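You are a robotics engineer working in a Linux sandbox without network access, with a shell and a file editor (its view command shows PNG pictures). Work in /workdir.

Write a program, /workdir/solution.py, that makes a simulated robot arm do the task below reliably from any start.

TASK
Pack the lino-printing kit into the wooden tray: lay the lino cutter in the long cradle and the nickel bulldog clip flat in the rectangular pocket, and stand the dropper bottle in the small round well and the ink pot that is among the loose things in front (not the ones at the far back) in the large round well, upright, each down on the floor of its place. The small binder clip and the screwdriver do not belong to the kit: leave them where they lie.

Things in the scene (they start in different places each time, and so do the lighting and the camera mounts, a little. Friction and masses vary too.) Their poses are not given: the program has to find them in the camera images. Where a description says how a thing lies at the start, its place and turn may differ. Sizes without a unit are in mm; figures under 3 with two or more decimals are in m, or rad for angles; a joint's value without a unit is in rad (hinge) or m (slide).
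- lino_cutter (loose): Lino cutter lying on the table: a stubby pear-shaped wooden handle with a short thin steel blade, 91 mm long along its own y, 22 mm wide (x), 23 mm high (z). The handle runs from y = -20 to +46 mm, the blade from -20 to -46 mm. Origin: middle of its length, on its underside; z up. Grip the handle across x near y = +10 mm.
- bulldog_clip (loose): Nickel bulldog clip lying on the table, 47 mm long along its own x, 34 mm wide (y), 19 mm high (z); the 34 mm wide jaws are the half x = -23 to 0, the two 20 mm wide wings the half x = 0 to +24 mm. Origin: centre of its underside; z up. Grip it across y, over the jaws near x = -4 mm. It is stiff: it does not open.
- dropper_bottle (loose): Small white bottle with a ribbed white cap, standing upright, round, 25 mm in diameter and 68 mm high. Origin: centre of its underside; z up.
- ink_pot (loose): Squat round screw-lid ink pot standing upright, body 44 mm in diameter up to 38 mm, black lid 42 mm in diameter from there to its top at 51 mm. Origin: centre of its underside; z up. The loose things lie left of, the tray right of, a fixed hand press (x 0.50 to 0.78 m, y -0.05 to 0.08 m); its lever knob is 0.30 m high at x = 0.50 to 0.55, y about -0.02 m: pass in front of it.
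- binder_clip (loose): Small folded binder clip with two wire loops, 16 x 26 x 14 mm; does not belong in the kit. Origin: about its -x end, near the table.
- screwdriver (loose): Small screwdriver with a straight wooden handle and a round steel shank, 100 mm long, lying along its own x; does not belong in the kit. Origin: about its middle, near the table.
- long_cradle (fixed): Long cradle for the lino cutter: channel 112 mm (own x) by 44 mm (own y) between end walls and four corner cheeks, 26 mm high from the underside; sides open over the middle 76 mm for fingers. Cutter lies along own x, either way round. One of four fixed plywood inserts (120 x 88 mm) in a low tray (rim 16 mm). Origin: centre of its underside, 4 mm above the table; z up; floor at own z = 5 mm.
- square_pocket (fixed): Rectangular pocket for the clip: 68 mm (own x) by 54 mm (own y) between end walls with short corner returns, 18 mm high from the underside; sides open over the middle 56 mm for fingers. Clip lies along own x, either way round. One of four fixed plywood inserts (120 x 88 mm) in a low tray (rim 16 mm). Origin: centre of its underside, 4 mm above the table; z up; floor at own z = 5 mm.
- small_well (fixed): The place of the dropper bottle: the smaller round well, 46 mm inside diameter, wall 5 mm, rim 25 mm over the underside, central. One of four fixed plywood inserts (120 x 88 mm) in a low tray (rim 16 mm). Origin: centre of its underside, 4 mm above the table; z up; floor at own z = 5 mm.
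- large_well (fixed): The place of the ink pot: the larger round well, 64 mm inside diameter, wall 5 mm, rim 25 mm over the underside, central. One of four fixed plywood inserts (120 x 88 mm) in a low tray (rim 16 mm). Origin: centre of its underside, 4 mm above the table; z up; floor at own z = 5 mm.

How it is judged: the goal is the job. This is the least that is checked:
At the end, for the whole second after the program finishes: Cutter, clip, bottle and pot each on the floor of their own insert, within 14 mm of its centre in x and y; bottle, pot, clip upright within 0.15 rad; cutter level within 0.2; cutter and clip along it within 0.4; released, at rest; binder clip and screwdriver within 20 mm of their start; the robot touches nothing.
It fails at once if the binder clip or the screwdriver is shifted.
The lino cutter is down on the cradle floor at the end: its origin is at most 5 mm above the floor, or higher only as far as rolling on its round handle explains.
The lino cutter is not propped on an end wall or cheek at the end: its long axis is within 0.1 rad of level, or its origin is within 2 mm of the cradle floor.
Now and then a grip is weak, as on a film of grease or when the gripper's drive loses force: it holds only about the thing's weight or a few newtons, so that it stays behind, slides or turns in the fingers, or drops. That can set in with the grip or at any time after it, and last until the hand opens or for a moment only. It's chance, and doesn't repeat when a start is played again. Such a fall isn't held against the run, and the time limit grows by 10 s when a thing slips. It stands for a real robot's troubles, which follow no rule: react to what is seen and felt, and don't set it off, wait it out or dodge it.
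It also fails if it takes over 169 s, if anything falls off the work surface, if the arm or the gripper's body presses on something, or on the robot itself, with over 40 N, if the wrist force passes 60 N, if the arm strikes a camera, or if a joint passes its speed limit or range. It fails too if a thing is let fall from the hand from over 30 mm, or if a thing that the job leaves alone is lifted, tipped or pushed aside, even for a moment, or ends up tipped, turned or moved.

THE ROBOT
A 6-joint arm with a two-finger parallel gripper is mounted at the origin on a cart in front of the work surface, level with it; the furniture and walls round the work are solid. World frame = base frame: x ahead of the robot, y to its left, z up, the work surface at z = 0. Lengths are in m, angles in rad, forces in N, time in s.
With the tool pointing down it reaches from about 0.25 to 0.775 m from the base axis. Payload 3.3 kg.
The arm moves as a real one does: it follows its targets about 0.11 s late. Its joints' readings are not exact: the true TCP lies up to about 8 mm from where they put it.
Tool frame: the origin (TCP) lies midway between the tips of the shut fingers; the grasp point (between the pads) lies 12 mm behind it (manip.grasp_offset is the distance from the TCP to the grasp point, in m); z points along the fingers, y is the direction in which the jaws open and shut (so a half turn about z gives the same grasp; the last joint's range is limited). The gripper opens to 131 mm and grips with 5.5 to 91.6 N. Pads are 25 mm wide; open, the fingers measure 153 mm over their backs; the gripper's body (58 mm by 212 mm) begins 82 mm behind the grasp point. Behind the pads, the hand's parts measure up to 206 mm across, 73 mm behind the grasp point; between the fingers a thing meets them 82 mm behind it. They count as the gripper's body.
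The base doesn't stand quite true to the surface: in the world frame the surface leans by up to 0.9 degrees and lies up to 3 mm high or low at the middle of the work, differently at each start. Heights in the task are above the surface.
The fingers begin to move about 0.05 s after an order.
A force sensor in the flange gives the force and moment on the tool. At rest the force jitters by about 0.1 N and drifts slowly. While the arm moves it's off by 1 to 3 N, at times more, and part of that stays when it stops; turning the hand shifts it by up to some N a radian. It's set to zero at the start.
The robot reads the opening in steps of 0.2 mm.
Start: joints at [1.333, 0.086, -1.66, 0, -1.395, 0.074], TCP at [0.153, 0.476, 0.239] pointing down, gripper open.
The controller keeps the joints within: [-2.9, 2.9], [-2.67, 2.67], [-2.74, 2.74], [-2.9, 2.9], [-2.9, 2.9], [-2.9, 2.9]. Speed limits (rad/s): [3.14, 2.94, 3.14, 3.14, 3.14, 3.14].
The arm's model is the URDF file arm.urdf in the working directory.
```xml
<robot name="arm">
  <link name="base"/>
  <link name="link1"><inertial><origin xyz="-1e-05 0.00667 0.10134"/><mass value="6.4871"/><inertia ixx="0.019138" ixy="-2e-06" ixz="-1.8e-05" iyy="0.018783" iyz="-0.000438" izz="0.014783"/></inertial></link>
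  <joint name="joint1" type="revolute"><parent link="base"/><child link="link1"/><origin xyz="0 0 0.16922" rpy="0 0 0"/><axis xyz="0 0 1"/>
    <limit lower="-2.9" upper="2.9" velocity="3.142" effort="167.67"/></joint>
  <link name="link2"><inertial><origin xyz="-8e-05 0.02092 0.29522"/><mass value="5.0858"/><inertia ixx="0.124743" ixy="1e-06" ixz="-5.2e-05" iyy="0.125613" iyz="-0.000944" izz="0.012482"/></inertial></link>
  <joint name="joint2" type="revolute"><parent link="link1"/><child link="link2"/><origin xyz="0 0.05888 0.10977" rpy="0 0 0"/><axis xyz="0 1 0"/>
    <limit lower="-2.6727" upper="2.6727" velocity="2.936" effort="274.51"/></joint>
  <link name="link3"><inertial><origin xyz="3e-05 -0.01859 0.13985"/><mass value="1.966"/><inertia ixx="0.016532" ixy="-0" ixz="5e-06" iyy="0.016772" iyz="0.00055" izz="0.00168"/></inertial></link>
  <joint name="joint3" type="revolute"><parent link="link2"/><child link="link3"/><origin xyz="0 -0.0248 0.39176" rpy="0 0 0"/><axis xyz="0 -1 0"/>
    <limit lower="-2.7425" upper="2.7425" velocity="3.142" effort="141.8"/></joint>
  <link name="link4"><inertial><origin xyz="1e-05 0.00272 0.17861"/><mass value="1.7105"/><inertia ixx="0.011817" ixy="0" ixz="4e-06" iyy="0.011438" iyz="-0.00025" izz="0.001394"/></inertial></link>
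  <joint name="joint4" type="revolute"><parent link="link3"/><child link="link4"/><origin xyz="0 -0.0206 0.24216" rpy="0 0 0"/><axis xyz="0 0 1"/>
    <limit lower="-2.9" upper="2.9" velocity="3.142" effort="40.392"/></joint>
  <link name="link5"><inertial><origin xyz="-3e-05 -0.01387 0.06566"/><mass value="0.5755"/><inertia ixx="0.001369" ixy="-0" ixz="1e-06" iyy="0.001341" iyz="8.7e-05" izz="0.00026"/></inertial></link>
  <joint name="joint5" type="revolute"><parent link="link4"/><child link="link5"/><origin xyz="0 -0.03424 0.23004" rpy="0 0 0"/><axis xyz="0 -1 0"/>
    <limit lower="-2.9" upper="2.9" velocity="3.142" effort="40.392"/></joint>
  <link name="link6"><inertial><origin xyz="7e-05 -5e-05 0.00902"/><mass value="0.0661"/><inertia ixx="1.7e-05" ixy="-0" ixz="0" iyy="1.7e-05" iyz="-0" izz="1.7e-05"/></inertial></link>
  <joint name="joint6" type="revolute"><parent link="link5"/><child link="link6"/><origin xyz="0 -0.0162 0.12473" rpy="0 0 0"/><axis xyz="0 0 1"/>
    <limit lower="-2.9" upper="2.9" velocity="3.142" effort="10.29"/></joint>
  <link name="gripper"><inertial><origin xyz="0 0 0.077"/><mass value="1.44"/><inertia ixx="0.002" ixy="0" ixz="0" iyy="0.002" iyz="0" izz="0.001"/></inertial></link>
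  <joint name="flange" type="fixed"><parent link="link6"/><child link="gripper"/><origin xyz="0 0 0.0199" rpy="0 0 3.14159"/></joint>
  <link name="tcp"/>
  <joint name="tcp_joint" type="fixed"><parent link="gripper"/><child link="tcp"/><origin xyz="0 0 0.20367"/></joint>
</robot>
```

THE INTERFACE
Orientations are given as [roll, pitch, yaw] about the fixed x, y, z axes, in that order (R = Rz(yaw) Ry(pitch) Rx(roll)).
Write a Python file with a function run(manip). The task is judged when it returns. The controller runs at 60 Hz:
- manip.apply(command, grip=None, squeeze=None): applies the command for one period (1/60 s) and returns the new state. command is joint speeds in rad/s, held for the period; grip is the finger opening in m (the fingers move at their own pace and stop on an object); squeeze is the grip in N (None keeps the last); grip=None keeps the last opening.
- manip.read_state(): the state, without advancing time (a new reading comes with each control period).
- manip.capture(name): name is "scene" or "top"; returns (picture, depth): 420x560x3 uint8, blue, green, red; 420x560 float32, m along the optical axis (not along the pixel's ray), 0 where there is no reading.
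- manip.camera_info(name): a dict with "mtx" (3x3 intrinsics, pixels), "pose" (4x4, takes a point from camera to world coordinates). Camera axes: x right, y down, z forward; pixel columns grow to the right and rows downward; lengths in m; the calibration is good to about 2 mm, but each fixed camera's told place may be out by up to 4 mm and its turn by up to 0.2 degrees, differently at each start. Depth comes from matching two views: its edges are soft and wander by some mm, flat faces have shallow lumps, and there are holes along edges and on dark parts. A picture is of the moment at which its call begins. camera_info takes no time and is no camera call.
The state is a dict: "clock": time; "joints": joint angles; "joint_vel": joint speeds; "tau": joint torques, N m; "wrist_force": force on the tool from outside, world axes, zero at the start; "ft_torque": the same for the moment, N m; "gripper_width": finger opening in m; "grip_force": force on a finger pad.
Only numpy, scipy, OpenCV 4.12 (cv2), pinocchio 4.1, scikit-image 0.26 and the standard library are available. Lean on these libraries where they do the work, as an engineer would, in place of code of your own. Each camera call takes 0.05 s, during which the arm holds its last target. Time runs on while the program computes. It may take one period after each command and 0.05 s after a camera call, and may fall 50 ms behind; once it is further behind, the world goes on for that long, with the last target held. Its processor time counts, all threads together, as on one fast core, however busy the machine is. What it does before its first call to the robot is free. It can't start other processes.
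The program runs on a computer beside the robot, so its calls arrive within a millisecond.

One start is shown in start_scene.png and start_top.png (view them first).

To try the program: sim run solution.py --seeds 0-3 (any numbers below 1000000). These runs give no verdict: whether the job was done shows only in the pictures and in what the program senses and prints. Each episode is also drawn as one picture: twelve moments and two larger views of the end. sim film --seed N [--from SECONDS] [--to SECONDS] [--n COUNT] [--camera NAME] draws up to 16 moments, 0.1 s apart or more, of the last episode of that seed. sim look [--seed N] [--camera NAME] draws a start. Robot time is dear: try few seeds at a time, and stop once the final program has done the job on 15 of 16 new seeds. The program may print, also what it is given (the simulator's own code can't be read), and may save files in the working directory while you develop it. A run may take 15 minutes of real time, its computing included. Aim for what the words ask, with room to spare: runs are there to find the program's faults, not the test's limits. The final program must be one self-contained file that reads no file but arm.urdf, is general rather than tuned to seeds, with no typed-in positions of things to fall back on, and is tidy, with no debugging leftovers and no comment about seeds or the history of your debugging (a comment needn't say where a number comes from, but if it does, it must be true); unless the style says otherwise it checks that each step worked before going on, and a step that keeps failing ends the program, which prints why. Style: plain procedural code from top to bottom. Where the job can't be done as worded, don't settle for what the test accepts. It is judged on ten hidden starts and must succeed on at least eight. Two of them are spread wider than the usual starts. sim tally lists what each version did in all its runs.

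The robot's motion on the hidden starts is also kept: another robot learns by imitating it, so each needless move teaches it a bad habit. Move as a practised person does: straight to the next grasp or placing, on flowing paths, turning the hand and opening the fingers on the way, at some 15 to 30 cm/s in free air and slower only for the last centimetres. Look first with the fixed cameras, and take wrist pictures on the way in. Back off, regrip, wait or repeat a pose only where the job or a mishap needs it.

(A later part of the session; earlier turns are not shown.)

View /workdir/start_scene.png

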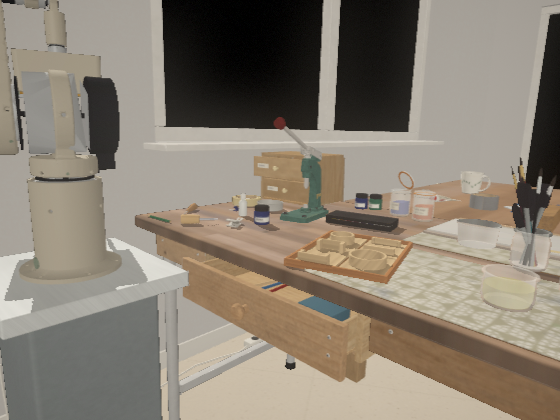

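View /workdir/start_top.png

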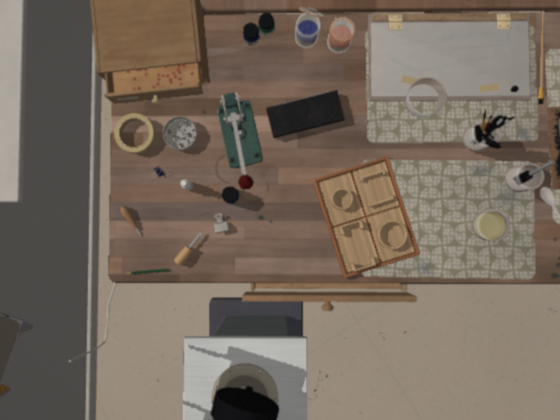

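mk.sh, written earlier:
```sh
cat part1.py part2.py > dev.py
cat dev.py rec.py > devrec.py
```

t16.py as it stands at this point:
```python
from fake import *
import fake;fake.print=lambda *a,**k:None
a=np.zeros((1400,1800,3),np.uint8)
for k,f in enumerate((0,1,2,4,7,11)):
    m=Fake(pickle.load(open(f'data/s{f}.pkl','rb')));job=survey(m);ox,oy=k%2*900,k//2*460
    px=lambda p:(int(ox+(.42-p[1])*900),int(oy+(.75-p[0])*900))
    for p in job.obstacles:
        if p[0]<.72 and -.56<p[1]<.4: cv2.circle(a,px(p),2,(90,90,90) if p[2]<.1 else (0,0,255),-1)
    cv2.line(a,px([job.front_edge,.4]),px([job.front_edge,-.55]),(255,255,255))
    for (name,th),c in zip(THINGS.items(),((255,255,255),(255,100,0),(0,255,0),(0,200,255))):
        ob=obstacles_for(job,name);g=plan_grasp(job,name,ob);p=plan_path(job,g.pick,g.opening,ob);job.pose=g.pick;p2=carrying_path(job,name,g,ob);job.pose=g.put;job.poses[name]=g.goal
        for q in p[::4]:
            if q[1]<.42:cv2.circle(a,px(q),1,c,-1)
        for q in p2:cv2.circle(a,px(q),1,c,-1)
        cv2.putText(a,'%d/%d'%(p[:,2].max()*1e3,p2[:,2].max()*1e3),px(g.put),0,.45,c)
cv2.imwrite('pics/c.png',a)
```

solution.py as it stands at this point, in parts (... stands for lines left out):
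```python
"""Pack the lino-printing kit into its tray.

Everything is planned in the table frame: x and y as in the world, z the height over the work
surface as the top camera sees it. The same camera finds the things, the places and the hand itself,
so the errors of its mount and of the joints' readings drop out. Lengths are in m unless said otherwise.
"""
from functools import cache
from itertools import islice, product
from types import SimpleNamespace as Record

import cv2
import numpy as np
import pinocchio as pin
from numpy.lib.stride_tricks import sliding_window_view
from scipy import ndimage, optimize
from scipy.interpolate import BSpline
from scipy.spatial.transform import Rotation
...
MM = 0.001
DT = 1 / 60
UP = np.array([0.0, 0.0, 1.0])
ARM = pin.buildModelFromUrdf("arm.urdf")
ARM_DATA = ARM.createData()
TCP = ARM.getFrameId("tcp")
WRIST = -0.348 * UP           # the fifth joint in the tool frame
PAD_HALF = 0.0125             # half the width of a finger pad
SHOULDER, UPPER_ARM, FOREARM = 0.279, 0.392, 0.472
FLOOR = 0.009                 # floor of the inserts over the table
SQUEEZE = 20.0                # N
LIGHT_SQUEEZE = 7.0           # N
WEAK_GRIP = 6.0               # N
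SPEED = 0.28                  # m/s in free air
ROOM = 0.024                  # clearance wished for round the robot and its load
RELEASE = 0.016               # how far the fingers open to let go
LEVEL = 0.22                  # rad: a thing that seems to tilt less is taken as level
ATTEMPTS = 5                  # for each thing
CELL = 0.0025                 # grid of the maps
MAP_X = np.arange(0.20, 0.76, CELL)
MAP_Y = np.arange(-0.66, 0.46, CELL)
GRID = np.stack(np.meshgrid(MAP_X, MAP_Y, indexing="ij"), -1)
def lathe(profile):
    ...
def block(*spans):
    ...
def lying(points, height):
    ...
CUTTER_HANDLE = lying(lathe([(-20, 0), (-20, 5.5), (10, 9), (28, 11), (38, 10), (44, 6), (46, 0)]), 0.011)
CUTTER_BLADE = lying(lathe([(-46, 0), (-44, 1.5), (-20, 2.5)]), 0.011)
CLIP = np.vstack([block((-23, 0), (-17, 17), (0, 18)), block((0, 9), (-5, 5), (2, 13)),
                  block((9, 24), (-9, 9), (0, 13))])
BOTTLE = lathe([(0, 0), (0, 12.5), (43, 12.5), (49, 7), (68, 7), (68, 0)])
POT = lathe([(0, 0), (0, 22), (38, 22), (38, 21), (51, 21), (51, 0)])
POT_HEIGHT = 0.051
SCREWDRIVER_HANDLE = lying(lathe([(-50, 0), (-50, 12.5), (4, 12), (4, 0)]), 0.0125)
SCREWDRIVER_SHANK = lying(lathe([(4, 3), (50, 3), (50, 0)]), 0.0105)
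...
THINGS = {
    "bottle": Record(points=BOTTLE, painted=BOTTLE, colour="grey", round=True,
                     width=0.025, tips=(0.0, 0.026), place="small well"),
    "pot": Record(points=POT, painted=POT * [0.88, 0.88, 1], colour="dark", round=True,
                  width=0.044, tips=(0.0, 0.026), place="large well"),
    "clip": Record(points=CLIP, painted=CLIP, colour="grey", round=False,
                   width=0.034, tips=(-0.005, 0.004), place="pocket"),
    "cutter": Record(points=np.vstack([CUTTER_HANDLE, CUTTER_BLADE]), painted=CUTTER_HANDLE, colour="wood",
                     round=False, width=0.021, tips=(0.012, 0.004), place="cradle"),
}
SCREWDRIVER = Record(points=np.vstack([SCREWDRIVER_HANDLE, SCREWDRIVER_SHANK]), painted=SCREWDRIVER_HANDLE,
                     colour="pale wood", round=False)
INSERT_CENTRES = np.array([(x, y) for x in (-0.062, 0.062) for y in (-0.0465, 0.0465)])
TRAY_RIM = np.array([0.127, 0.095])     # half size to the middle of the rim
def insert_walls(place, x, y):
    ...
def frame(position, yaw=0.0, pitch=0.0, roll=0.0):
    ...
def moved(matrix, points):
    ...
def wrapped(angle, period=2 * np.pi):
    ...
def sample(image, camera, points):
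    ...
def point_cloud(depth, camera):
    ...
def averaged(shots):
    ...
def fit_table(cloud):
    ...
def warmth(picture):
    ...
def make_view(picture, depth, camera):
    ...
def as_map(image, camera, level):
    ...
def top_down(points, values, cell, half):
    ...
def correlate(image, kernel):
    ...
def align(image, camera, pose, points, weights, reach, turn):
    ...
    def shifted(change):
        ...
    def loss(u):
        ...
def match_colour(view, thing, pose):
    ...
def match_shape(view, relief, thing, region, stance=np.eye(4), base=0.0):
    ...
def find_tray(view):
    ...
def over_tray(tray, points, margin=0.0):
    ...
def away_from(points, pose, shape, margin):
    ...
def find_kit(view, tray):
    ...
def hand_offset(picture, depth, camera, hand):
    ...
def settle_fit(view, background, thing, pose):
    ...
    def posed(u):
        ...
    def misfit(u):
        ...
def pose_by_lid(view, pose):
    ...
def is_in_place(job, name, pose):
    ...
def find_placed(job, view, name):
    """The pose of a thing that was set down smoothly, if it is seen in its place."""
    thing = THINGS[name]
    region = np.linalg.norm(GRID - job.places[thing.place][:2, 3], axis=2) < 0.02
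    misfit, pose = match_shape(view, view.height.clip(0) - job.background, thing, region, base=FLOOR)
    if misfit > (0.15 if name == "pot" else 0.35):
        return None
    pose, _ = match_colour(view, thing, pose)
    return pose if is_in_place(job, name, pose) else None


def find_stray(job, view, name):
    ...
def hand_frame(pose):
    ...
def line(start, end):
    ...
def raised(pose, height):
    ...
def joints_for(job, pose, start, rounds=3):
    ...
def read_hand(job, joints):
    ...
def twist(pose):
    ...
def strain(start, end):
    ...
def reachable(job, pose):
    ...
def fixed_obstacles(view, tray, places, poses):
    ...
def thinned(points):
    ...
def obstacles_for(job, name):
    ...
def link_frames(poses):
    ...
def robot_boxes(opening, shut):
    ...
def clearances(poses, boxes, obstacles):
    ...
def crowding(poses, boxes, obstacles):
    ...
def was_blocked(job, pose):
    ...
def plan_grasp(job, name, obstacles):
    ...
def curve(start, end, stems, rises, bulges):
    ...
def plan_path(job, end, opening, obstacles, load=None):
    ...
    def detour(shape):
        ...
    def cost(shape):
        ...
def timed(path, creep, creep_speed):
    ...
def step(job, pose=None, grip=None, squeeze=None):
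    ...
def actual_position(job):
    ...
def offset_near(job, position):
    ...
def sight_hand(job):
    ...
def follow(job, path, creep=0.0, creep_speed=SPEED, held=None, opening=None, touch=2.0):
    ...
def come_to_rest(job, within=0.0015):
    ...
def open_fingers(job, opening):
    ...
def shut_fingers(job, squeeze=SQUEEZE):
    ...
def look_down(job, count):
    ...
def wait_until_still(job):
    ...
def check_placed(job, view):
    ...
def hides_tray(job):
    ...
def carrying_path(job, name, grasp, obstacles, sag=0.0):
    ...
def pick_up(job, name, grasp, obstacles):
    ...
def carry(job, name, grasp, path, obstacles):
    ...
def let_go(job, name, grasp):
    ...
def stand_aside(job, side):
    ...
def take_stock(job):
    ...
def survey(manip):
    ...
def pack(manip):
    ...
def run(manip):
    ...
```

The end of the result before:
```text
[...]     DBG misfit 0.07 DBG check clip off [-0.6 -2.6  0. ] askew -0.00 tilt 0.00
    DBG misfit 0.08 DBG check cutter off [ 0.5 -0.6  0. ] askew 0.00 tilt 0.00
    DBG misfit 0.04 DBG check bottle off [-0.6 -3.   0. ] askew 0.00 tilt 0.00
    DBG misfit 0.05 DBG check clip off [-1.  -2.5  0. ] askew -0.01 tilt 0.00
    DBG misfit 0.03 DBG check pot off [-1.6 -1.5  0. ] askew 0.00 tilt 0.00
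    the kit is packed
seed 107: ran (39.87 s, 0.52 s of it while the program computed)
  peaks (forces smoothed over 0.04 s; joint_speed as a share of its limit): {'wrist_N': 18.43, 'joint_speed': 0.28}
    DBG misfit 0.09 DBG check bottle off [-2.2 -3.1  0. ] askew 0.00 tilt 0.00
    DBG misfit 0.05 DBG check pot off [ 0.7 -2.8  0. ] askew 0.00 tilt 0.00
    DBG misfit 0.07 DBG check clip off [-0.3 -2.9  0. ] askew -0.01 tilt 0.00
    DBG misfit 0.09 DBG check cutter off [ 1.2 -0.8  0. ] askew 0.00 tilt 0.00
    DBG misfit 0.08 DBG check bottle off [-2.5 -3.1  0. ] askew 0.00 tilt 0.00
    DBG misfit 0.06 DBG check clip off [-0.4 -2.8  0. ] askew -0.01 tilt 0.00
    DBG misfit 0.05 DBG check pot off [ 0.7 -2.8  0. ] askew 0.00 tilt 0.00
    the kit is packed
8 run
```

```bash
cd /workdir; sed -i 's/(0.15 if name == "pot"/(0.19 if name == "pot"/' part2.py; sed -i "s/readings drop out. Lengths are in m unless said otherwise./readings largely drop out. Lengths are in m unless noted./" part1.py; sh mk.sh
sim run solution.py --seeds 200-207 > f1.txt; grep -v -E "printed|drawn" f1.txt; sim run solution.py --seeds 208-215 > f2.txt; grep -v -E "printed|drawn" f2.txt
python - <<'E'
import re,cv2,numpy as np
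f=re.findall(r'picture: (\S+)',open('f1.txt').read()+open('f2.txt').read());print(len(f))
a=[cv2.resize(cv2.imread(x)[675+130:675+320,110:530],None,fx=1.2,fy=1.2,interpolation=cv2.INTER_CUBIC) for x in f]
while len(a)%4:a.append(a[0]*0)
cv2.imwrite('pics/c.png',np.vstack([np.hstack(a[i:i+4]) for i in range(0,len(a),4)]))
E
```

View /workdir/pics/c.png

```text
seed 200: ran (36.99 s, 0.53 s of it while the program computed)
  peaks (forces smoothed over 0.04 s; joint_speed as a share of its limit): {'wrist_N': 17.59, 'joint_speed': 0.29}
    the kit is packed
seed 201: ran (38.47 s, 0.3 s of it while the program computed)
  peaks (forces smoothed over 0.04 s; joint_speed as a share of its limit): {'wrist_N': 21.54, 'joint_speed': 0.32}
    the kit is packed
seed 202: ran (37.13 s, 0.41 s of it while the program computed)
  peaks (forces smoothed over 0.04 s; joint_speed as a share of its limit): {'wrist_N': 21.3, 'joint_speed': 0.28}
    the kit is packed
seed 203: ran (36.62 s, 0.23 s of it while the program computed)
  peaks (forces smoothed over 0.04 s; joint_speed as a share of its limit): {'wrist_N': 26.5, 'joint_speed': 0.27}
    the kit is packed
seed 204: ran (34.28 s, 0.45 s of it while the program computed)
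  peaks (forces smoothed over 0.04 s; joint_speed as a share of its limit): {'wrist_N': 20.24, 'joint_speed': 0.49}
    the kit is packed
seed 205: ran (38.39 s, 0.23 s of it while the program computed)
  peaks (forces smoothed over 0.04 s; joint_speed as a share of its limit): {'wrist_N': 16.76, 'joint_speed': 0.3}
    the kit is packed
seed 206: ran (38.25 s, 0.22 s of it while the program computed)
  peaks (forces smoothed over 0.04 s; joint_speed as a share of its limit): {'wrist_N': 22.67, 'joint_speed': 0.3}
    the kit is packed
seed 207: ran (1.67 s, 0.12 s of it while the program computed)
  peaks (forces smoothed over 0.04 s; joint_speed as a share of its limit): {'wrist_N': 0.02, 'joint_speed': 0.0}
    stopped: the tray's inserts cannot be told apart
8 run
seed 208: ran (37.54 s, 0.31 s of it while the program computed)
  peaks (forces smoothed over 0.04 s; joint_speed as a share of its limit): {'wrist_N': 22.31, 'joint_speed': 0.27}
    the kit is packed
seed 209: ran (38.92 s, 0.55 s of it while the program computed)
  peaks (forces smoothed over 0.04 s; joint_speed as a share of its limit): {'wrist_N': 25.47, 'joint_speed': 0.33}
    the kit is packed
seed 210: ran (37.69 s, 0.39 s of it while the program computed)
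  peaks (forces smoothed over 0.04 s; joint_speed as a share of its limit): {'wrist_N': 20.04, 'joint_speed': 0.38}
    the kit is packed
seed 211: ran (37.78 s, 0.22 s of it while the program computed)
  peaks (forces smoothed over 0.04 s; joint_speed as a share of its limit): {'wrist_N': 21.29, 'joint_speed': 0.36}
    the kit is packed
seed 212: ran (37.58 s, 1.32 s of it while the program computed)
  peaks (forces smoothed over 0.04 s; joint_speed as a share of its limit): {'wrist_N': 18.88, 'joint_speed': 0.3}
    the pot is not seen in its place
    the kit is packed
seed 213: ran (37.26 s, 0.62 s of it while the program computed)
  peaks (forces smoothed over 0.04 s; joint_speed as a share of its limit): {'wrist_N': 26.27, 'joint_speed': 0.34}
    the kit is packed
seed 214: ran (36.76 s, 0.71 s of it while the program computed)
  peaks (forces smoothed over 0.04 s; joint_speed as a share of its limit): {'wrist_N': 19.81, 'joint_speed': 0.32}
    the kit is packed
seed 215: ran (39.64 s, 1.06 s of it while the program computed)
  peaks (forces smoothed over 0.04 s; joint_speed as a share of its limit): {'wrist_N': 16.28, 'joint_speed': 0.31}
    the grip on the cutter is weak: taking hold again
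    the grip on the cutter is weak: taking hold again
    the kit is packed
8 run
15
```

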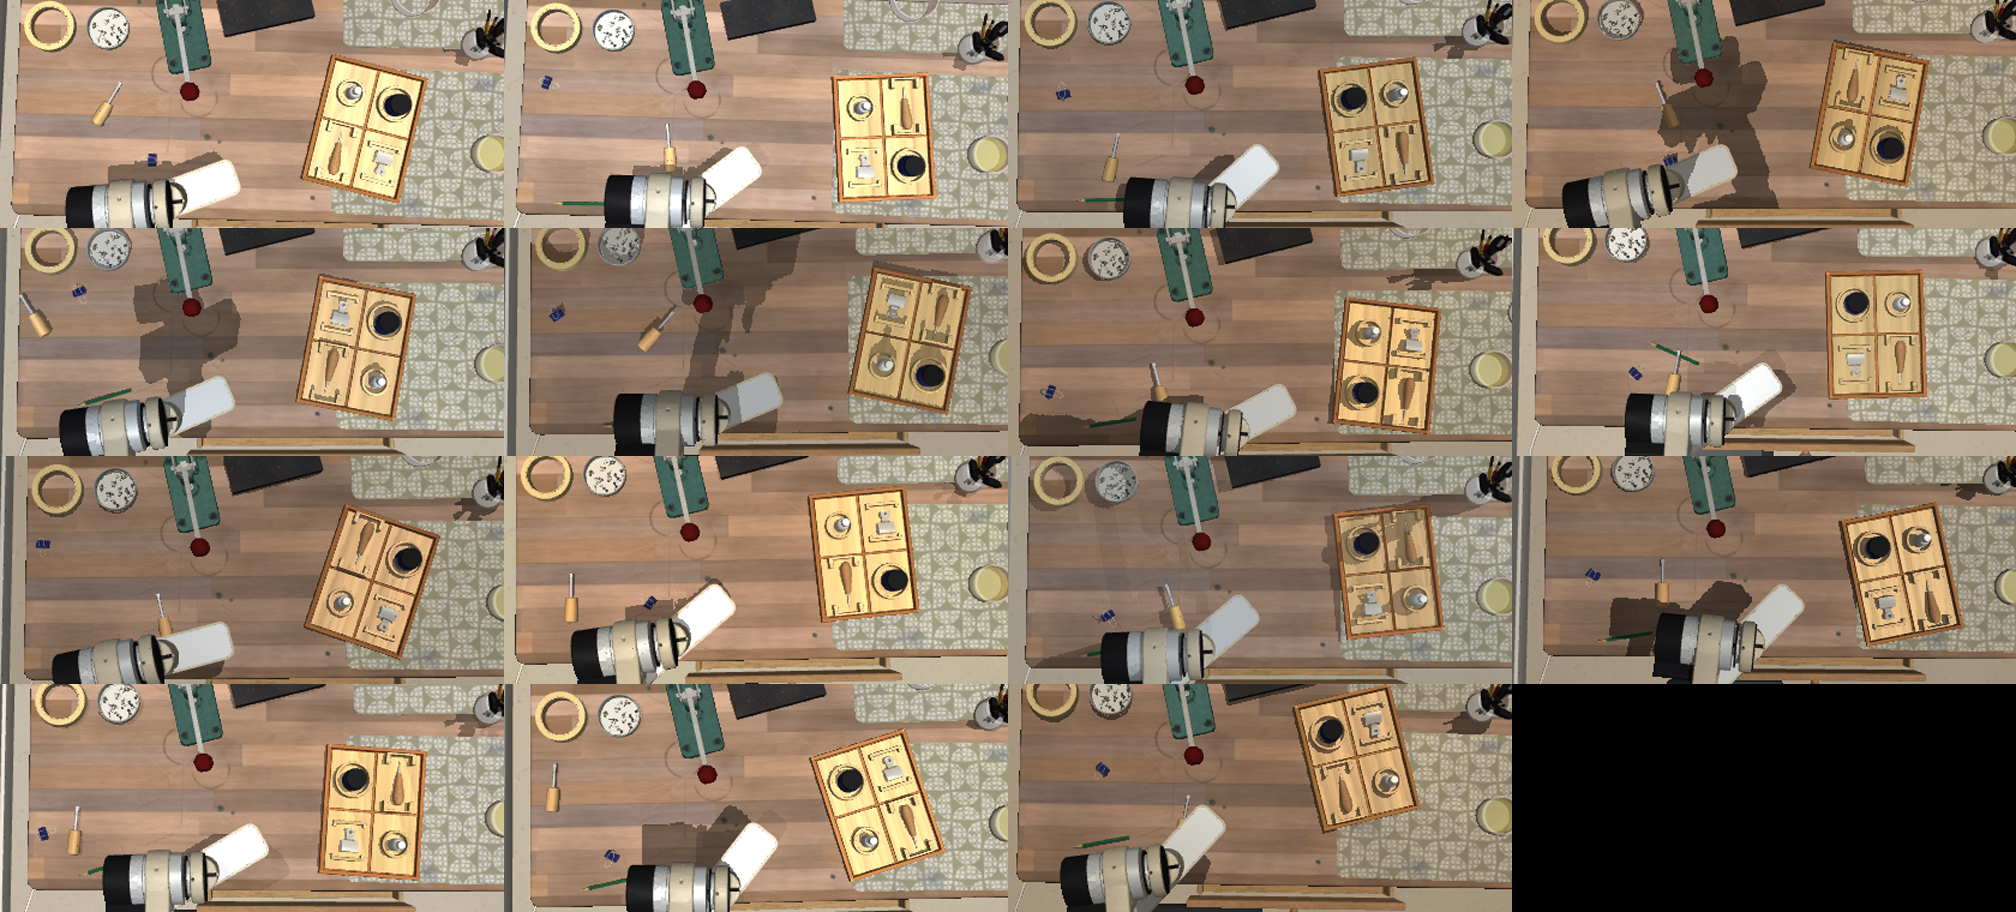

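```bash
cd /workdir && cat grab.py && cat part1.py && cat t1.py && ls data | head -80
```

```bash
cd /workdir && cat part2.py | head -420
```

```bash
cd /workdir && cat part2.py | tail -n +421
```

```text
import numpy as np, glob, pickle, time, os
def run(manip):
    d={}
    for n in ("top","scene"):
        d[n]=[manip.capture(n) for _ in range(3)]
        d[n+"_info"]=manip.camera_info(n)
    d["state"]=manip.read_state()
    pickle.dump(d,open("data/g_%d.pkl"%time.time_ns(),"wb"))
"""Pack the lino-printing kit into its tray.

Everything is planned in the table frame: x and y as in the world, z the height over the work
surface as the top camera sees it. The same camera finds the things, the places and the hand itself,
so the errors of its mount and of the joints' readings largely drop out. Lengths are in m unless noted.
"""
from functools import cache
from itertools import islice, product
from types import SimpleNamespace as Record

import cv2
import numpy as np
import pinocchio as pin
from numpy.lib.stride_tricks import sliding_window_view
from scipy import ndimage, optimize
from scipy.interpolate import BSpline
from scipy.spatial.transform import Rotation

cv2.setNumThreads(1)

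MM = 0.001
DT = 1 / 60
UP = np.array([0.0, 0.0, 1.0])
ARM = pin.buildModelFromUrdf("arm.urdf")
ARM_DATA = ARM.createData()
TCP = ARM.getFrameId("tcp")
WRIST = -0.348 * UP           # the fifth joint in the tool frame
PAD_HALF = 0.0125             # half the width of a finger pad
SHOULDER, UPPER_ARM, FOREARM = 0.279, 0.392, 0.472

FLOOR = 0.009                 # floor of the inserts over the table
SQUEEZE = 20.0                # N
LIGHT_SQUEEZE = 7.0           # N
WEAK_GRIP = 6.0               # N
SPEED = 0.28                  # m/s in free air
ROOM = 0.024                  # clearance wished for round the robot and its load
RELEASE = 0.016               # how far the fingers open to let go
LEVEL = 0.22                  # rad: a thing that seems to tilt less is taken as level
ATTEMPTS = 5                  # for each thing
CELL = 0.0025                 # grid of the maps
MAP_X = np.arange(0.20, 0.76, CELL)
MAP_Y = np.arange(-0.66, 0.46, CELL)
GRID = np.stack(np.meshgrid(MAP_X, MAP_Y, indexing="ij"), -1)


# ---------------------------------------------------------------- shapes

def lathe(profile):
    """Surface points of a body turned about z, from its (z, radius) profile in mm."""
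    profile = np.array(profile, float)
    along = np.r_[0, np.cumsum(np.linalg.norm(np.diff(profile, axis=0), axis=1))]
    rings = []
    for s in np.arange(0, along[-1], 1.2):
        z, radius = (np.interp(s, along, column) for column in profile.T)
        angle = np.linspace(0, 2 * np.pi, int(5 * radius) + 1, endpoint=False)
        rings.append(np.c_[radius * np.cos(angle), radius * np.sin(angle), np.full(len(angle), z)])
    return np.vstack(rings) * MM


def block(*spans):
    """Surface points of a box, from its x, y and z spans in mm."""
    axes = [np.linspace(low, high, int((high - low) / 1.2) + 2) for low, high in spans]
    points = np.stack(np.meshgrid(*axes), -1).reshape(-1, 3)
    low, high = np.transpose(spans)
    return points[((points == low) | (points == high)).any(1)] * MM


def lying(points, height):
    """A turned body laid along x with its axis at the given height."""
    return points[:, [2, 1, 0]] + height * UP


CUTTER_HANDLE = lying(lathe([(-20, 0), (-20, 5.5), (10, 9), (28, 11), (38, 10), (44, 6), (46, 0)]), 0.011)
CUTTER_BLADE = lying(lathe([(-46, 0), (-44, 1.5), (-20, 2.5)]), 0.011)
CLIP = np.vstack([block((-23, 0), (-17, 17), (0, 18)), block((0, 9), (-5, 5), (2, 13)),
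                  block((9, 24), (-9, 9), (0, 13))])
BOTTLE = lathe([(0, 0), (0, 12.5), (43, 12.5), (49, 7), (68, 7), (68, 0)])
POT = lathe([(0, 0), (0, 22), (38, 22), (38, 21), (51, 21), (51, 0)])
POT_HEIGHT = 0.051
SCREWDRIVER_HANDLE = lying(lathe([(-50, 0), (-50, 12.5), (4, 12), (4, 0)]), 0.0125)
SCREWDRIVER_SHANK = lying(lathe([(4, 3), (50, 3), (50, 0)]), 0.0105)

# Own frames: origin under the middle, x along the length. 'painted' is the part that shows the
# colour (the pot's dark patch is a little smaller than the pot); 'tips' is where the fingertips go
# (along x, height); 'width' is the opening that holds it.
THINGS = {
    "bottle": Record(points=BOTTLE, painted=BOTTLE, colour="grey", round=True,
                     width=0.025, tips=(0.0, 0.026), place="small well"),
    "pot": Record(points=POT, painted=POT * [0.88, 0.88, 1], colour="dark", round=True,
                  width=0.044, tips=(0.0, 0.026), place="large well"),
    "clip": Record(points=CLIP, painted=CLIP, colour="grey", round=False,
                   width=0.034, tips=(-0.005, 0.004), place="pocket"),
    "cutter": Record(points=np.vstack([CUTTER_HANDLE, CUTTER_BLADE]), painted=CUTTER_HANDLE, colour="wood",
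                     round=False, width=0.021, tips=(0.012, 0.004), place="cradle"),
}
SCREWDRIVER = Record(points=np.vstack([SCREWDRIVER_HANDLE, SCREWDRIVER_SHANK]), painted=SCREWDRIVER_HANDLE,
                     colour="pale wood", round=False)

INSERT_CENTRES = np.array([(x, y) for x in (-0.062, 0.062) for y in (-0.0465, 0.0465)])
TRAY_RIM = np.array([0.127, 0.095])     # half size to the middle of the rim


def insert_walls(place, x, y):
    """Height of an insert's walls over its floor at own coordinates x, y."""
    x, y = np.abs(x), np.abs(y)
    if place in ("small well", "large well"):
        inside = 0.023 if place == "small well" else 0.032
        return 0.020 * (np.abs(np.hypot(x, y) - inside - 0.0025) < 0.0025)
    length, width, gap, height = (0.056, 0.022, 0.038, 0.021) if place == "cradle" else (0.034, 0.027, 0.028, 0.013)
    return height * ((x > gap) & (x < length + 0.005) & (y < width + 0.005) & ((x > length) | (y > width)))


# ---------------------------------------------------------------- frames and cameras

def frame(position, yaw=0.0, pitch=0.0, roll=0.0):
    matrix = np.eye(4)
    matrix[:3, :3] = pin.rpy.rpyToMatrix(np.array([roll, pitch, yaw], float))
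    matrix[:3, 3] = position
    return matrix


def moved(matrix, points):
    return points @ matrix[:3, :3].T + matrix[:3, 3]


def wrapped(angle, period=2 * np.pi):
    return (angle + period / 2) % period - period / 2


def sample(image, camera, points):
    """The image's values where the points (rows x columns x 3) appear in it."""
    pixels = moved(np.linalg.inv(camera.pose), points) @ camera.mtx.T
    return cv2.remap(image, (pixels[..., :2] / pixels[..., 2:]).astype(np.float32), None, cv2.INTER_LINEAR)


def point_cloud(depth, camera):
    rows, columns = np.indices(depth.shape)
    rays = np.stack([columns, rows, np.ones_like(rows)], -1) @ np.linalg.inv(camera.mtx).T
    return moved(camera.pose, rays * depth[..., None])


def averaged(shots):
    """Mean picture and mean depth of some shots; small holes in the depth are filled from beside them."""
    picture = np.mean([shot[0] for shot in shots], 0, dtype=np.float32)
    depths = np.array([shot[1] for shot in shots])
    count = (depths > 0).sum(0)
    nearest = ndimage.distance_transform_edt(count == 0, return_distances=False, return_indices=True)
    return picture, (depths.sum(0) / np.maximum(count, 1))[tuple(nearest)].astype(np.float32)


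def fit_table(cloud):
    """The table frame in the world: the plane that most points near z = 0 lie on."""
    points = cloud[::3, ::3].reshape(-1, 3)
    x, y, z = points.T
    points = points[(np.abs(z) < 0.02) & (x > 0.27) & (x < 0.70) & (np.abs(y) < 0.45)]
    design, z = np.c_[points[:, :2], np.ones(len(points))], points[:, 2]
    triples = np.random.default_rng(0).integers(len(points), size=(200, 3))
    planes = (np.linalg.pinv(design[triples]) @ z[triples][..., None])[..., 0]
    plane = planes[(np.abs(planes @ design.T - z) < 0.002).sum(1).argmax()]
    for _ in range(4):
        near = np.abs(design @ plane - z) < 0.0035
        plane = np.linalg.lstsq(design[near], z[near], rcond=None)[0]
    return frame(plane[2] * UP, pitch=-plane[0], roll=plane[1])


def warmth(picture):
    """Red against blue, which shadows hardly change."""
    return np.log((picture[..., 2] + np.float32(4)) / (picture[..., 0] + np.float32(4)))


def make_view(picture, depth, camera):
    """Heights and colour likenesses (0 to 1, judged against the bare table) of the top camera's pixels."""
    cloud = point_cloud(depth, camera)
    height = cloud[..., 2].astype(np.float32)
    bare = (np.abs(height) < 0.003) & (cloud[..., 0] > 0.27) & (cloud[..., 0] < 0.6) & (cloud[..., 1] > -0.2)
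    warm, light = warmth(picture), picture.mean(2)
    warm, light = warm - np.median(warm[bare]), light / np.median(light[bare])
    dark = np.clip((0.65 - light) / 0.35, 0, 1)
    colours = {"dark": dark * np.clip(0.6 - warm / 0.3, 0, 1),
               "grey": np.clip(-warm / 0.3, 0, 1) * (1 - dark), "wood": np.clip(warm / 0.4, 0, 1),
               "pale wood": np.clip(warm / 0.2, 0, 1), "warm": warm,
               "tray": np.log((picture[..., 2] + 4) / (picture[..., 1] + 4))}
    return Record(camera=camera, cloud=cloud, height=height, colours=colours)


def as_map(image, camera, level):
    """The image laid out on the map grid, true to place for what lies at the given level."""
    return sample(image, camera, np.dstack([GRID, np.full(GRID.shape[:2], level)]))


# ---------------------------------------------------------------- finding things

def top_down(points, values, cell, half):
    """The greatest value in each cell of a square grid that reaches 'half' cells from the origin."""
    image = np.zeros((2 * half + 1, 2 * half + 1), np.float32)
    index = np.rint(points[:, :2] / cell).astype(int) + half
    np.maximum.at(image, (index[:, 0], index[:, 1]), np.float32(values))
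    return image


def correlate(image, kernel):
    return cv2.filter2D(image, -1, kernel.astype(np.float32), borderType=cv2.BORDER_REPLICATE)


def align(image, camera, pose, points, weights, reach, turn):
    """Shift (up to 'reach') and turn (about 'turn') the pose until the weighted image at its points is greatest."""
    def shifted(change):
        result = frame([0, 0, 0], change[2]) @ pose
        result[:3, 3] = pose[:3, 3] + [change[0], change[1], 0]
        return result

    steps = np.arange(-reach, reach + 1e-6, 0.002)
    shifts = np.array([(x, y, 0) for x in steps for y in steps])
    trials = []
    for yaw in np.unique([-turn, 0, turn]):
        scores = sample(image, camera, moved(shifted([0, 0, yaw]), points) + shifts[:, None]) @ weights
        trials.append((scores.max(), *shifts[scores.argmax(), :2], yaw))
    start, unit = np.array(max(trials)[1:]), np.array([MM, MM, turn / 2])

    def loss(u):
        return -sample(image, camera, moved(shifted(start + u * unit), points)[None])[0] @ weights

    fit = optimize.minimize(loss, np.zeros(3), method="Nelder-Mead",
                            options={"initial_simplex": np.eye(4, 3, -1), "xatol": 0.15, "fatol": 1, "maxfev": 70})
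    return shifted(start + fit.x * unit), -fit.fun


def match_colour(view, thing, pose):
    """Refine a pose so that the thing's outline falls on the colour edge, which is truer than the depth's."""
    eye, points = view.camera.pose[:3, 3], moved(pose, thing.painted)
    centre = points.mean(0)
    flat = eye + (points - eye) * ((centre[2] - eye[2]) / (points[:, 2:] - eye[2]))
    half = 70
    outline = cv2.morphologyEx(top_down(flat - centre, 1, MM, half), cv2.MORPH_CLOSE, np.ones((3, 3)))
    edge = (cv2.GaussianBlur(outline, (0, 0), 1) - cv2.GaussianBlur(outline, (0, 0), 3))[::2, ::2]
    rows, columns = np.nonzero(np.abs(edge) > 0.02)
    band = centre + np.c_[2 * rows - half, 2 * columns - half, 0 * rows] * MM
    weights = edge[rows, columns] - edge[rows, columns].mean()
    return align(view.colours[thing.colour], view.camera, pose, moved(np.linalg.inv(pose), band),
                 2 * weights / np.abs(weights).sum(), 0.006, 0 if thing.round else 0.12)


def match_shape(view, relief, thing, region, stance=np.eye(4), base=0.0):
    """The thing's best fit in a region of the map, by the relief image and its colour: (misfit, pose).

    The thing rests at the height 'base'. A misfit of 0 is perfect; bare table gives more than 1.
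    """
    points, painted = moved(stance, thing.points), moved(stance, thing.painted)
    top = points[:, 2].max()
    half = int(np.linalg.norm(points[:, :2], axis=1).max() / CELL) + 5
    fine = cv2.morphologyEx(top_down(points, points[:, 2], CELL / 2, 2 * half), cv2.MORPH_CLOSE, np.ones((3, 3)))
    shape = cv2.GaussianBlur(fine, (0, 0), 2.2)[::2, ::2]
    level = base + (fine ** 3).sum() / (fine ** 2).sum()
    heights = np.clip(as_map(relief, view.camera, level), 0, 0.1)
    colour = as_map(view.colours[thing.colour], view.camera, level)
    rows, columns = np.nonzero(region & (heights > 0.3 * top) & (heights < top + 0.025)
                               & (cv2.dilate(colour, np.ones((7, 7))) > 0.15))
    if len(rows) == 0:
        return np.inf, None
    windows = (sliding_window_view(np.pad(image, half), shape.shape) for image in (heights, colour))
    heights, colour = (window[rows, columns].reshape(len(rows), -1) for window in windows)

    around = cv2.dilate(np.float32(shape > 0.002), np.ones((5, 5)))
    layers = np.dstack([shape, around, top_down(painted, 1, CELL, half)])
    yaws = [0] if thing.round and stance[2, 2] > 0.9 else range(0, 360, 10)
    shapes, arounds, paints = np.array([
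        cv2.warpAffine(layers, cv2.getRotationMatrix2D((half, half), yaw, 1), shape.shape).reshape(-1, 3)
        for yaw in yaws]).T.copy()
    misfit = 1 + (heights ** 2 @ arounds - 2 * heights @ shapes) / (shapes ** 2).sum(0)
    misfit += 0.5 * np.clip(1 - colour @ paints / paints.sum(0) / 0.55, 0, 1)
    cell, turn = np.unravel_index(misfit.argmin(), misfit.shape)
    return misfit[cell, turn], frame([*GRID[rows[cell], columns[cell]], base], np.radians(yaws[turn])) @ stance


def find_tray(view):
    """The tray's frame and the frames of the four places, with their origins on the inserts' floors."""
    heights = as_map(view.height, view.camera, 0.012)[::2, ::2]
    heights = np.where(heights < 0.035, np.clip(heights, -0.001, 0.013), 0)
    x, y = np.mgrid[-36:37, -36:37] * 2 * CELL
    trials = []
    for yaw in np.arange(-np.pi / 2, np.pi / 2, 0.07):
        along, across = x * np.cos(yaw) + y * np.sin(yaw), y * np.cos(yaw) - x * np.sin(yaw)
        beyond = np.maximum(np.abs(along) - TRAY_RIM[0], np.abs(across) - TRAY_RIM[1])
        inside, outside = (beyond < 0.003) * (1.0 + 3 * (beyond > -0.005)), (beyond > 0.005) & (beyond < 0.018)
        score = correlate(heights, inside / inside.sum() - outside / outside.sum())
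        score[np.linalg.norm(GRID[::2, ::2], axis=2) > 0.72] = 0
        cell = np.unravel_index(score.argmax(), score.shape)
        trials.append((score[cell], *GRID[::2, ::2][cell], yaw))
    standing_out, *centre, yaw = max(trials)
    if standing_out < 0.003:
        raise RuntimeError("the tray is not to be seen")

    # The rim and the gaps between the inserts show as reddish lines.
    points, weights = [], []
    for axis in (0, 1):
        for across, height in ((-TRAY_RIM[axis], 0.012), (0, 0.008), (TRAY_RIM[axis], 0.012)):
            for beside, weight in ((-0.006, -1), (-0.001, 1), (0.001, 1), (0.006, -1)):
                for along in np.linspace(-0.95, 0.95, 30) * TRAY_RIM[1 - axis]:
                    points.append((*np.roll([across + beside, along], axis), height))
                    weights.append(weight)
    tray, _ = align(view.colours["tray"], view.camera, frame([*centre, 0], yaw), np.array(points),
                    np.array(weights) / len(weights), 0.008, 0.03)

    names = [thing.place for thing in THINGS.values()]
    x, y = np.mgrid[-60:61, -42:43] * MM
    frames = [tray @ frame([*centre, FLOOR]) for centre in INSERT_CENTRES]
    seen = [sample(view.height, view.camera, moved(f, np.dstack([x, y, 0 * x + 0.012]))).ravel() for f in frames]
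    walls = [cv2.GaussianBlur(insert_walls(name, x, y), (0, 0), 3).ravel() for name in names]
    likeness = np.corrcoef(walls, seen)[:4, 4:]
    rows, columns = optimize.linear_sum_assignment(-likeness)
    if likeness[rows, columns].min() < 0.3:
        raise RuntimeError("the tray's inserts cannot be told apart")
    return tray, {names[row]: frames[column] for row, column in zip(rows, columns)}


def over_tray(tray, points, margin=0.0):
    return (np.abs(moved(np.linalg.inv(tray), points)[..., :2]) < TRAY_RIM + margin).all(-1)


def away_from(points, pose, shape, margin):
    """Which points lie, seen from above, further than the margin from a shape at a pose."""
    half = 60
    solid = top_down(moved(pose, shape) - pose[:3, 3], 1, 2 * MM, half)
    distance = ndimage.distance_transform_edt(solid == 0) * 2 * MM
    index = np.clip(np.rint((points[..., :2] - pose[:2, 3]) / (2 * MM)).astype(int) + half, 0, 2 * half)
    return distance[index[..., 0], index[..., 1]] > margin


def find_kit(view, tray):
    """The poses of the kit's things as they stand and lie on the table at the start."""
    reach = np.linalg.norm(GRID, axis=2)
    region = (reach > 0.24) & (reach < 0.75) & (GRID[..., 1] > tray[1, 3])
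    region &= ~over_tray(tray, np.dstack([GRID, 0 * reach]), 0.01)
    poses = {}
    for name in ("pot", "bottle", "screwdriver", "clip", "cutter"):
        thing = THINGS.get(name, SCREWDRIVER)      # the screwdriver is found so as not to pass for the cutter
        misfit, pose = match_shape(view, view.height, thing, region)
        if misfit > 0.55:
            raise RuntimeError(f"the {name} is not to be seen")
        poses[name], _ = match_colour(view, thing, pose)
        region &= away_from(GRID, pose, thing.points, 0.012)
    return poses


def hand_offset(picture, depth, camera, hand):
    """Where the top camera sees the hand, less where it is thought to be; None if too little of it shows.

    The hand's back is a grey plate with round corners, and all round it the colours are warmer.
    """
    back, half_x, half_y, corner = -0.2037, 0.0265, 0.1032, 0.010
    x, y = np.mgrid[-18:19:3, -95:96:3] * MM
    plate = moved(hand, np.dstack([x, y, 0 * x + back]))
    plate_depth = moved(np.linalg.inv(camera.pose), plate)[..., 2]
    nearer = plate_depth - sample(depth, camera, plate)
    on_plate = np.abs(nearer) < 0.012
    if on_plate.sum() < 60:
        return None
    rise = np.median(nearer[on_plate]) * UP
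    hand = frame(rise) @ hand

    edge = [(sx * half_x, y, sx, 0) for sx in (-1, 1) for y in np.arange(-0.093, 0.094, 0.004)]
    edge += [(x, sy * half_y, 0, sy) for sy in (-1, 1) for x in np.arange(-0.017, 0.018, 0.002)]
    edge += [(np.sign(c) * (half_x - corner) + corner * c, np.sign(s) * (half_y - corner) + corner * s, c, s)
             for c, s in ((np.cos(a), np.sin(a)) for a in np.arange(np.pi / 8, 2 * np.pi, np.pi / 4))]
    edge = np.array(edge)
    points, normals = np.c_[edge[:, :2], np.full(len(edge), back)], np.c_[edge[:, 2:], np.zeros(len(edge))]
    covered = np.float32((depth > 0) & (depth < plate_depth.min() - 0.03))
    free = sample(cv2.dilate(covered, np.ones((9, 9))), camera, moved(hand, points)[None])[0] == 0
    points, normals = points[free], normals[free]
    if (np.abs(normals[:, :2]).sum(0) < 8).any():
        return None
    warm = warmth(picture)
    grey = np.clip(1 - (warm - np.median(sample(warm, camera, plate)[on_plate])) / 0.2, 0, 1)
    seen, contrast = align(grey, camera, hand, np.vstack([points - 0.002 * normals, points + 0.002 * normals]),
                           np.repeat([1, -1], len(points)) / len(points), 0.014, 0)
    return rise + (seen - hand)[:3, 3] if contrast > 0.25 else None

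exec(open('part1.py').read())
import pickle,time,sys,glob
def first(d):
    pic,dep=averaged(d['top']);cam=Record(**d['top_info'])
    tab=fit_table(point_cloud(dep,cam));cam.pose=np.linalg.inv(tab)@cam.pose
    return pic,tab,make_view(pic,dep,cam)
def draw(pic,cam,things,S=3):
    a=cv2.resize(pic.astype(np.uint8),None,fx=S,fy=S,interpolation=cv2.INTER_CUBIC)
    for P in things:
        c=moved(np.linalg.inv(cam.pose),P)@cam.mtx.T;uv=((c[:,:2]/c[:,2:]+.5)*S-.5).round().astype(int)
        m=np.zeros(a.shape[:2],np.uint8);m[uv[:,1],uv[:,0]]=1;m=cv2.morphologyEx(m,cv2.MORPH_CLOSE,np.ones((3,3)))
        a[(cv2.dilate(m,np.ones((3,3)))-m)>0]=(0,255,0)
    return a
if __name__=="__main__":
  ims=[]
  for f in sys.argv[1:]:
    d=pickle.load(open(f,'rb'));t=time.time()
    pic,tab,v=first(d);t1=time.time();tray,pl=find_tray(v);t2=time.time();po=find_kit(v,tray)
    print(f,np.diff([t,t1,t2,time.time()]).round(2),tray[:2,3].round(3),{k:p[:2,3].round(3).tolist() for k,p in po.items()})
    th=[moved(p,THINGS.get(k,SCREWDRIVER).points) for k,p in po.items()]
    x,y=np.mgrid[-65:65:.7,-45:45:.7]*MM
    for k,F in pl.items():
        h=insert_walls(k,x,y);th.append(moved(F,np.c_[x[h>0],y[h>0],h[h>0]]))
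    ims.append(draw(pic,v.camera,th)[120*3:300*3,90*3:460*3])
  for k in range(0,len(ims),6): cv2.imwrite(f'pics/det{k//6}.png',np.vstack([np.hstack(ims[i:i+2]) for i in range(k,min(k+6,len(ims)),2)]))
p40084.pkl
p40084_0.pkl
p40084_1.pkl
p40084_2.pkl
p40084_3.pkl
p40084_4.pkl
p40084_5.pkl
p40084_6.pkl
p41805.pkl
p41805_0.pkl
p41805_1.pkl
p41805_2.pkl
p41805_3.pkl
p41805_4.pkl
p41805_5.pkl
p41805_6.pkl
p43669.pkl
p43669_0.pkl
p43669_1.pkl
p43669_2.pkl
p43669_3.pkl
p43669_4.pkl
p43669_5.pkl
p43669_6.pkl
r37344.pkl
r38079.pkl
r38625.pkl
r38760.pkl
r38969.pkl
r39432.pkl
r39590.pkl
r39645.pkl
r39760.pkl
r39900.pkl
r39959.pkl
r40084.pkl
r40156.pkl
r40290.pkl
r40444.pkl
r40567.pkl
r41232.pkl
r41287.pkl
r41456.pkl
r41805.pkl
r41889.pkl
r42204.pkl
r42399.pkl
r43109.pkl
r43359.pkl
r43669.pkl
s0.pkl
s1.pkl
s10.pkl
s11.pkl
s2.pkl
s3.pkl
s4.pkl
s5.pkl
s6.pkl
s7.pkl
s8.pkl
s9.pkl
```

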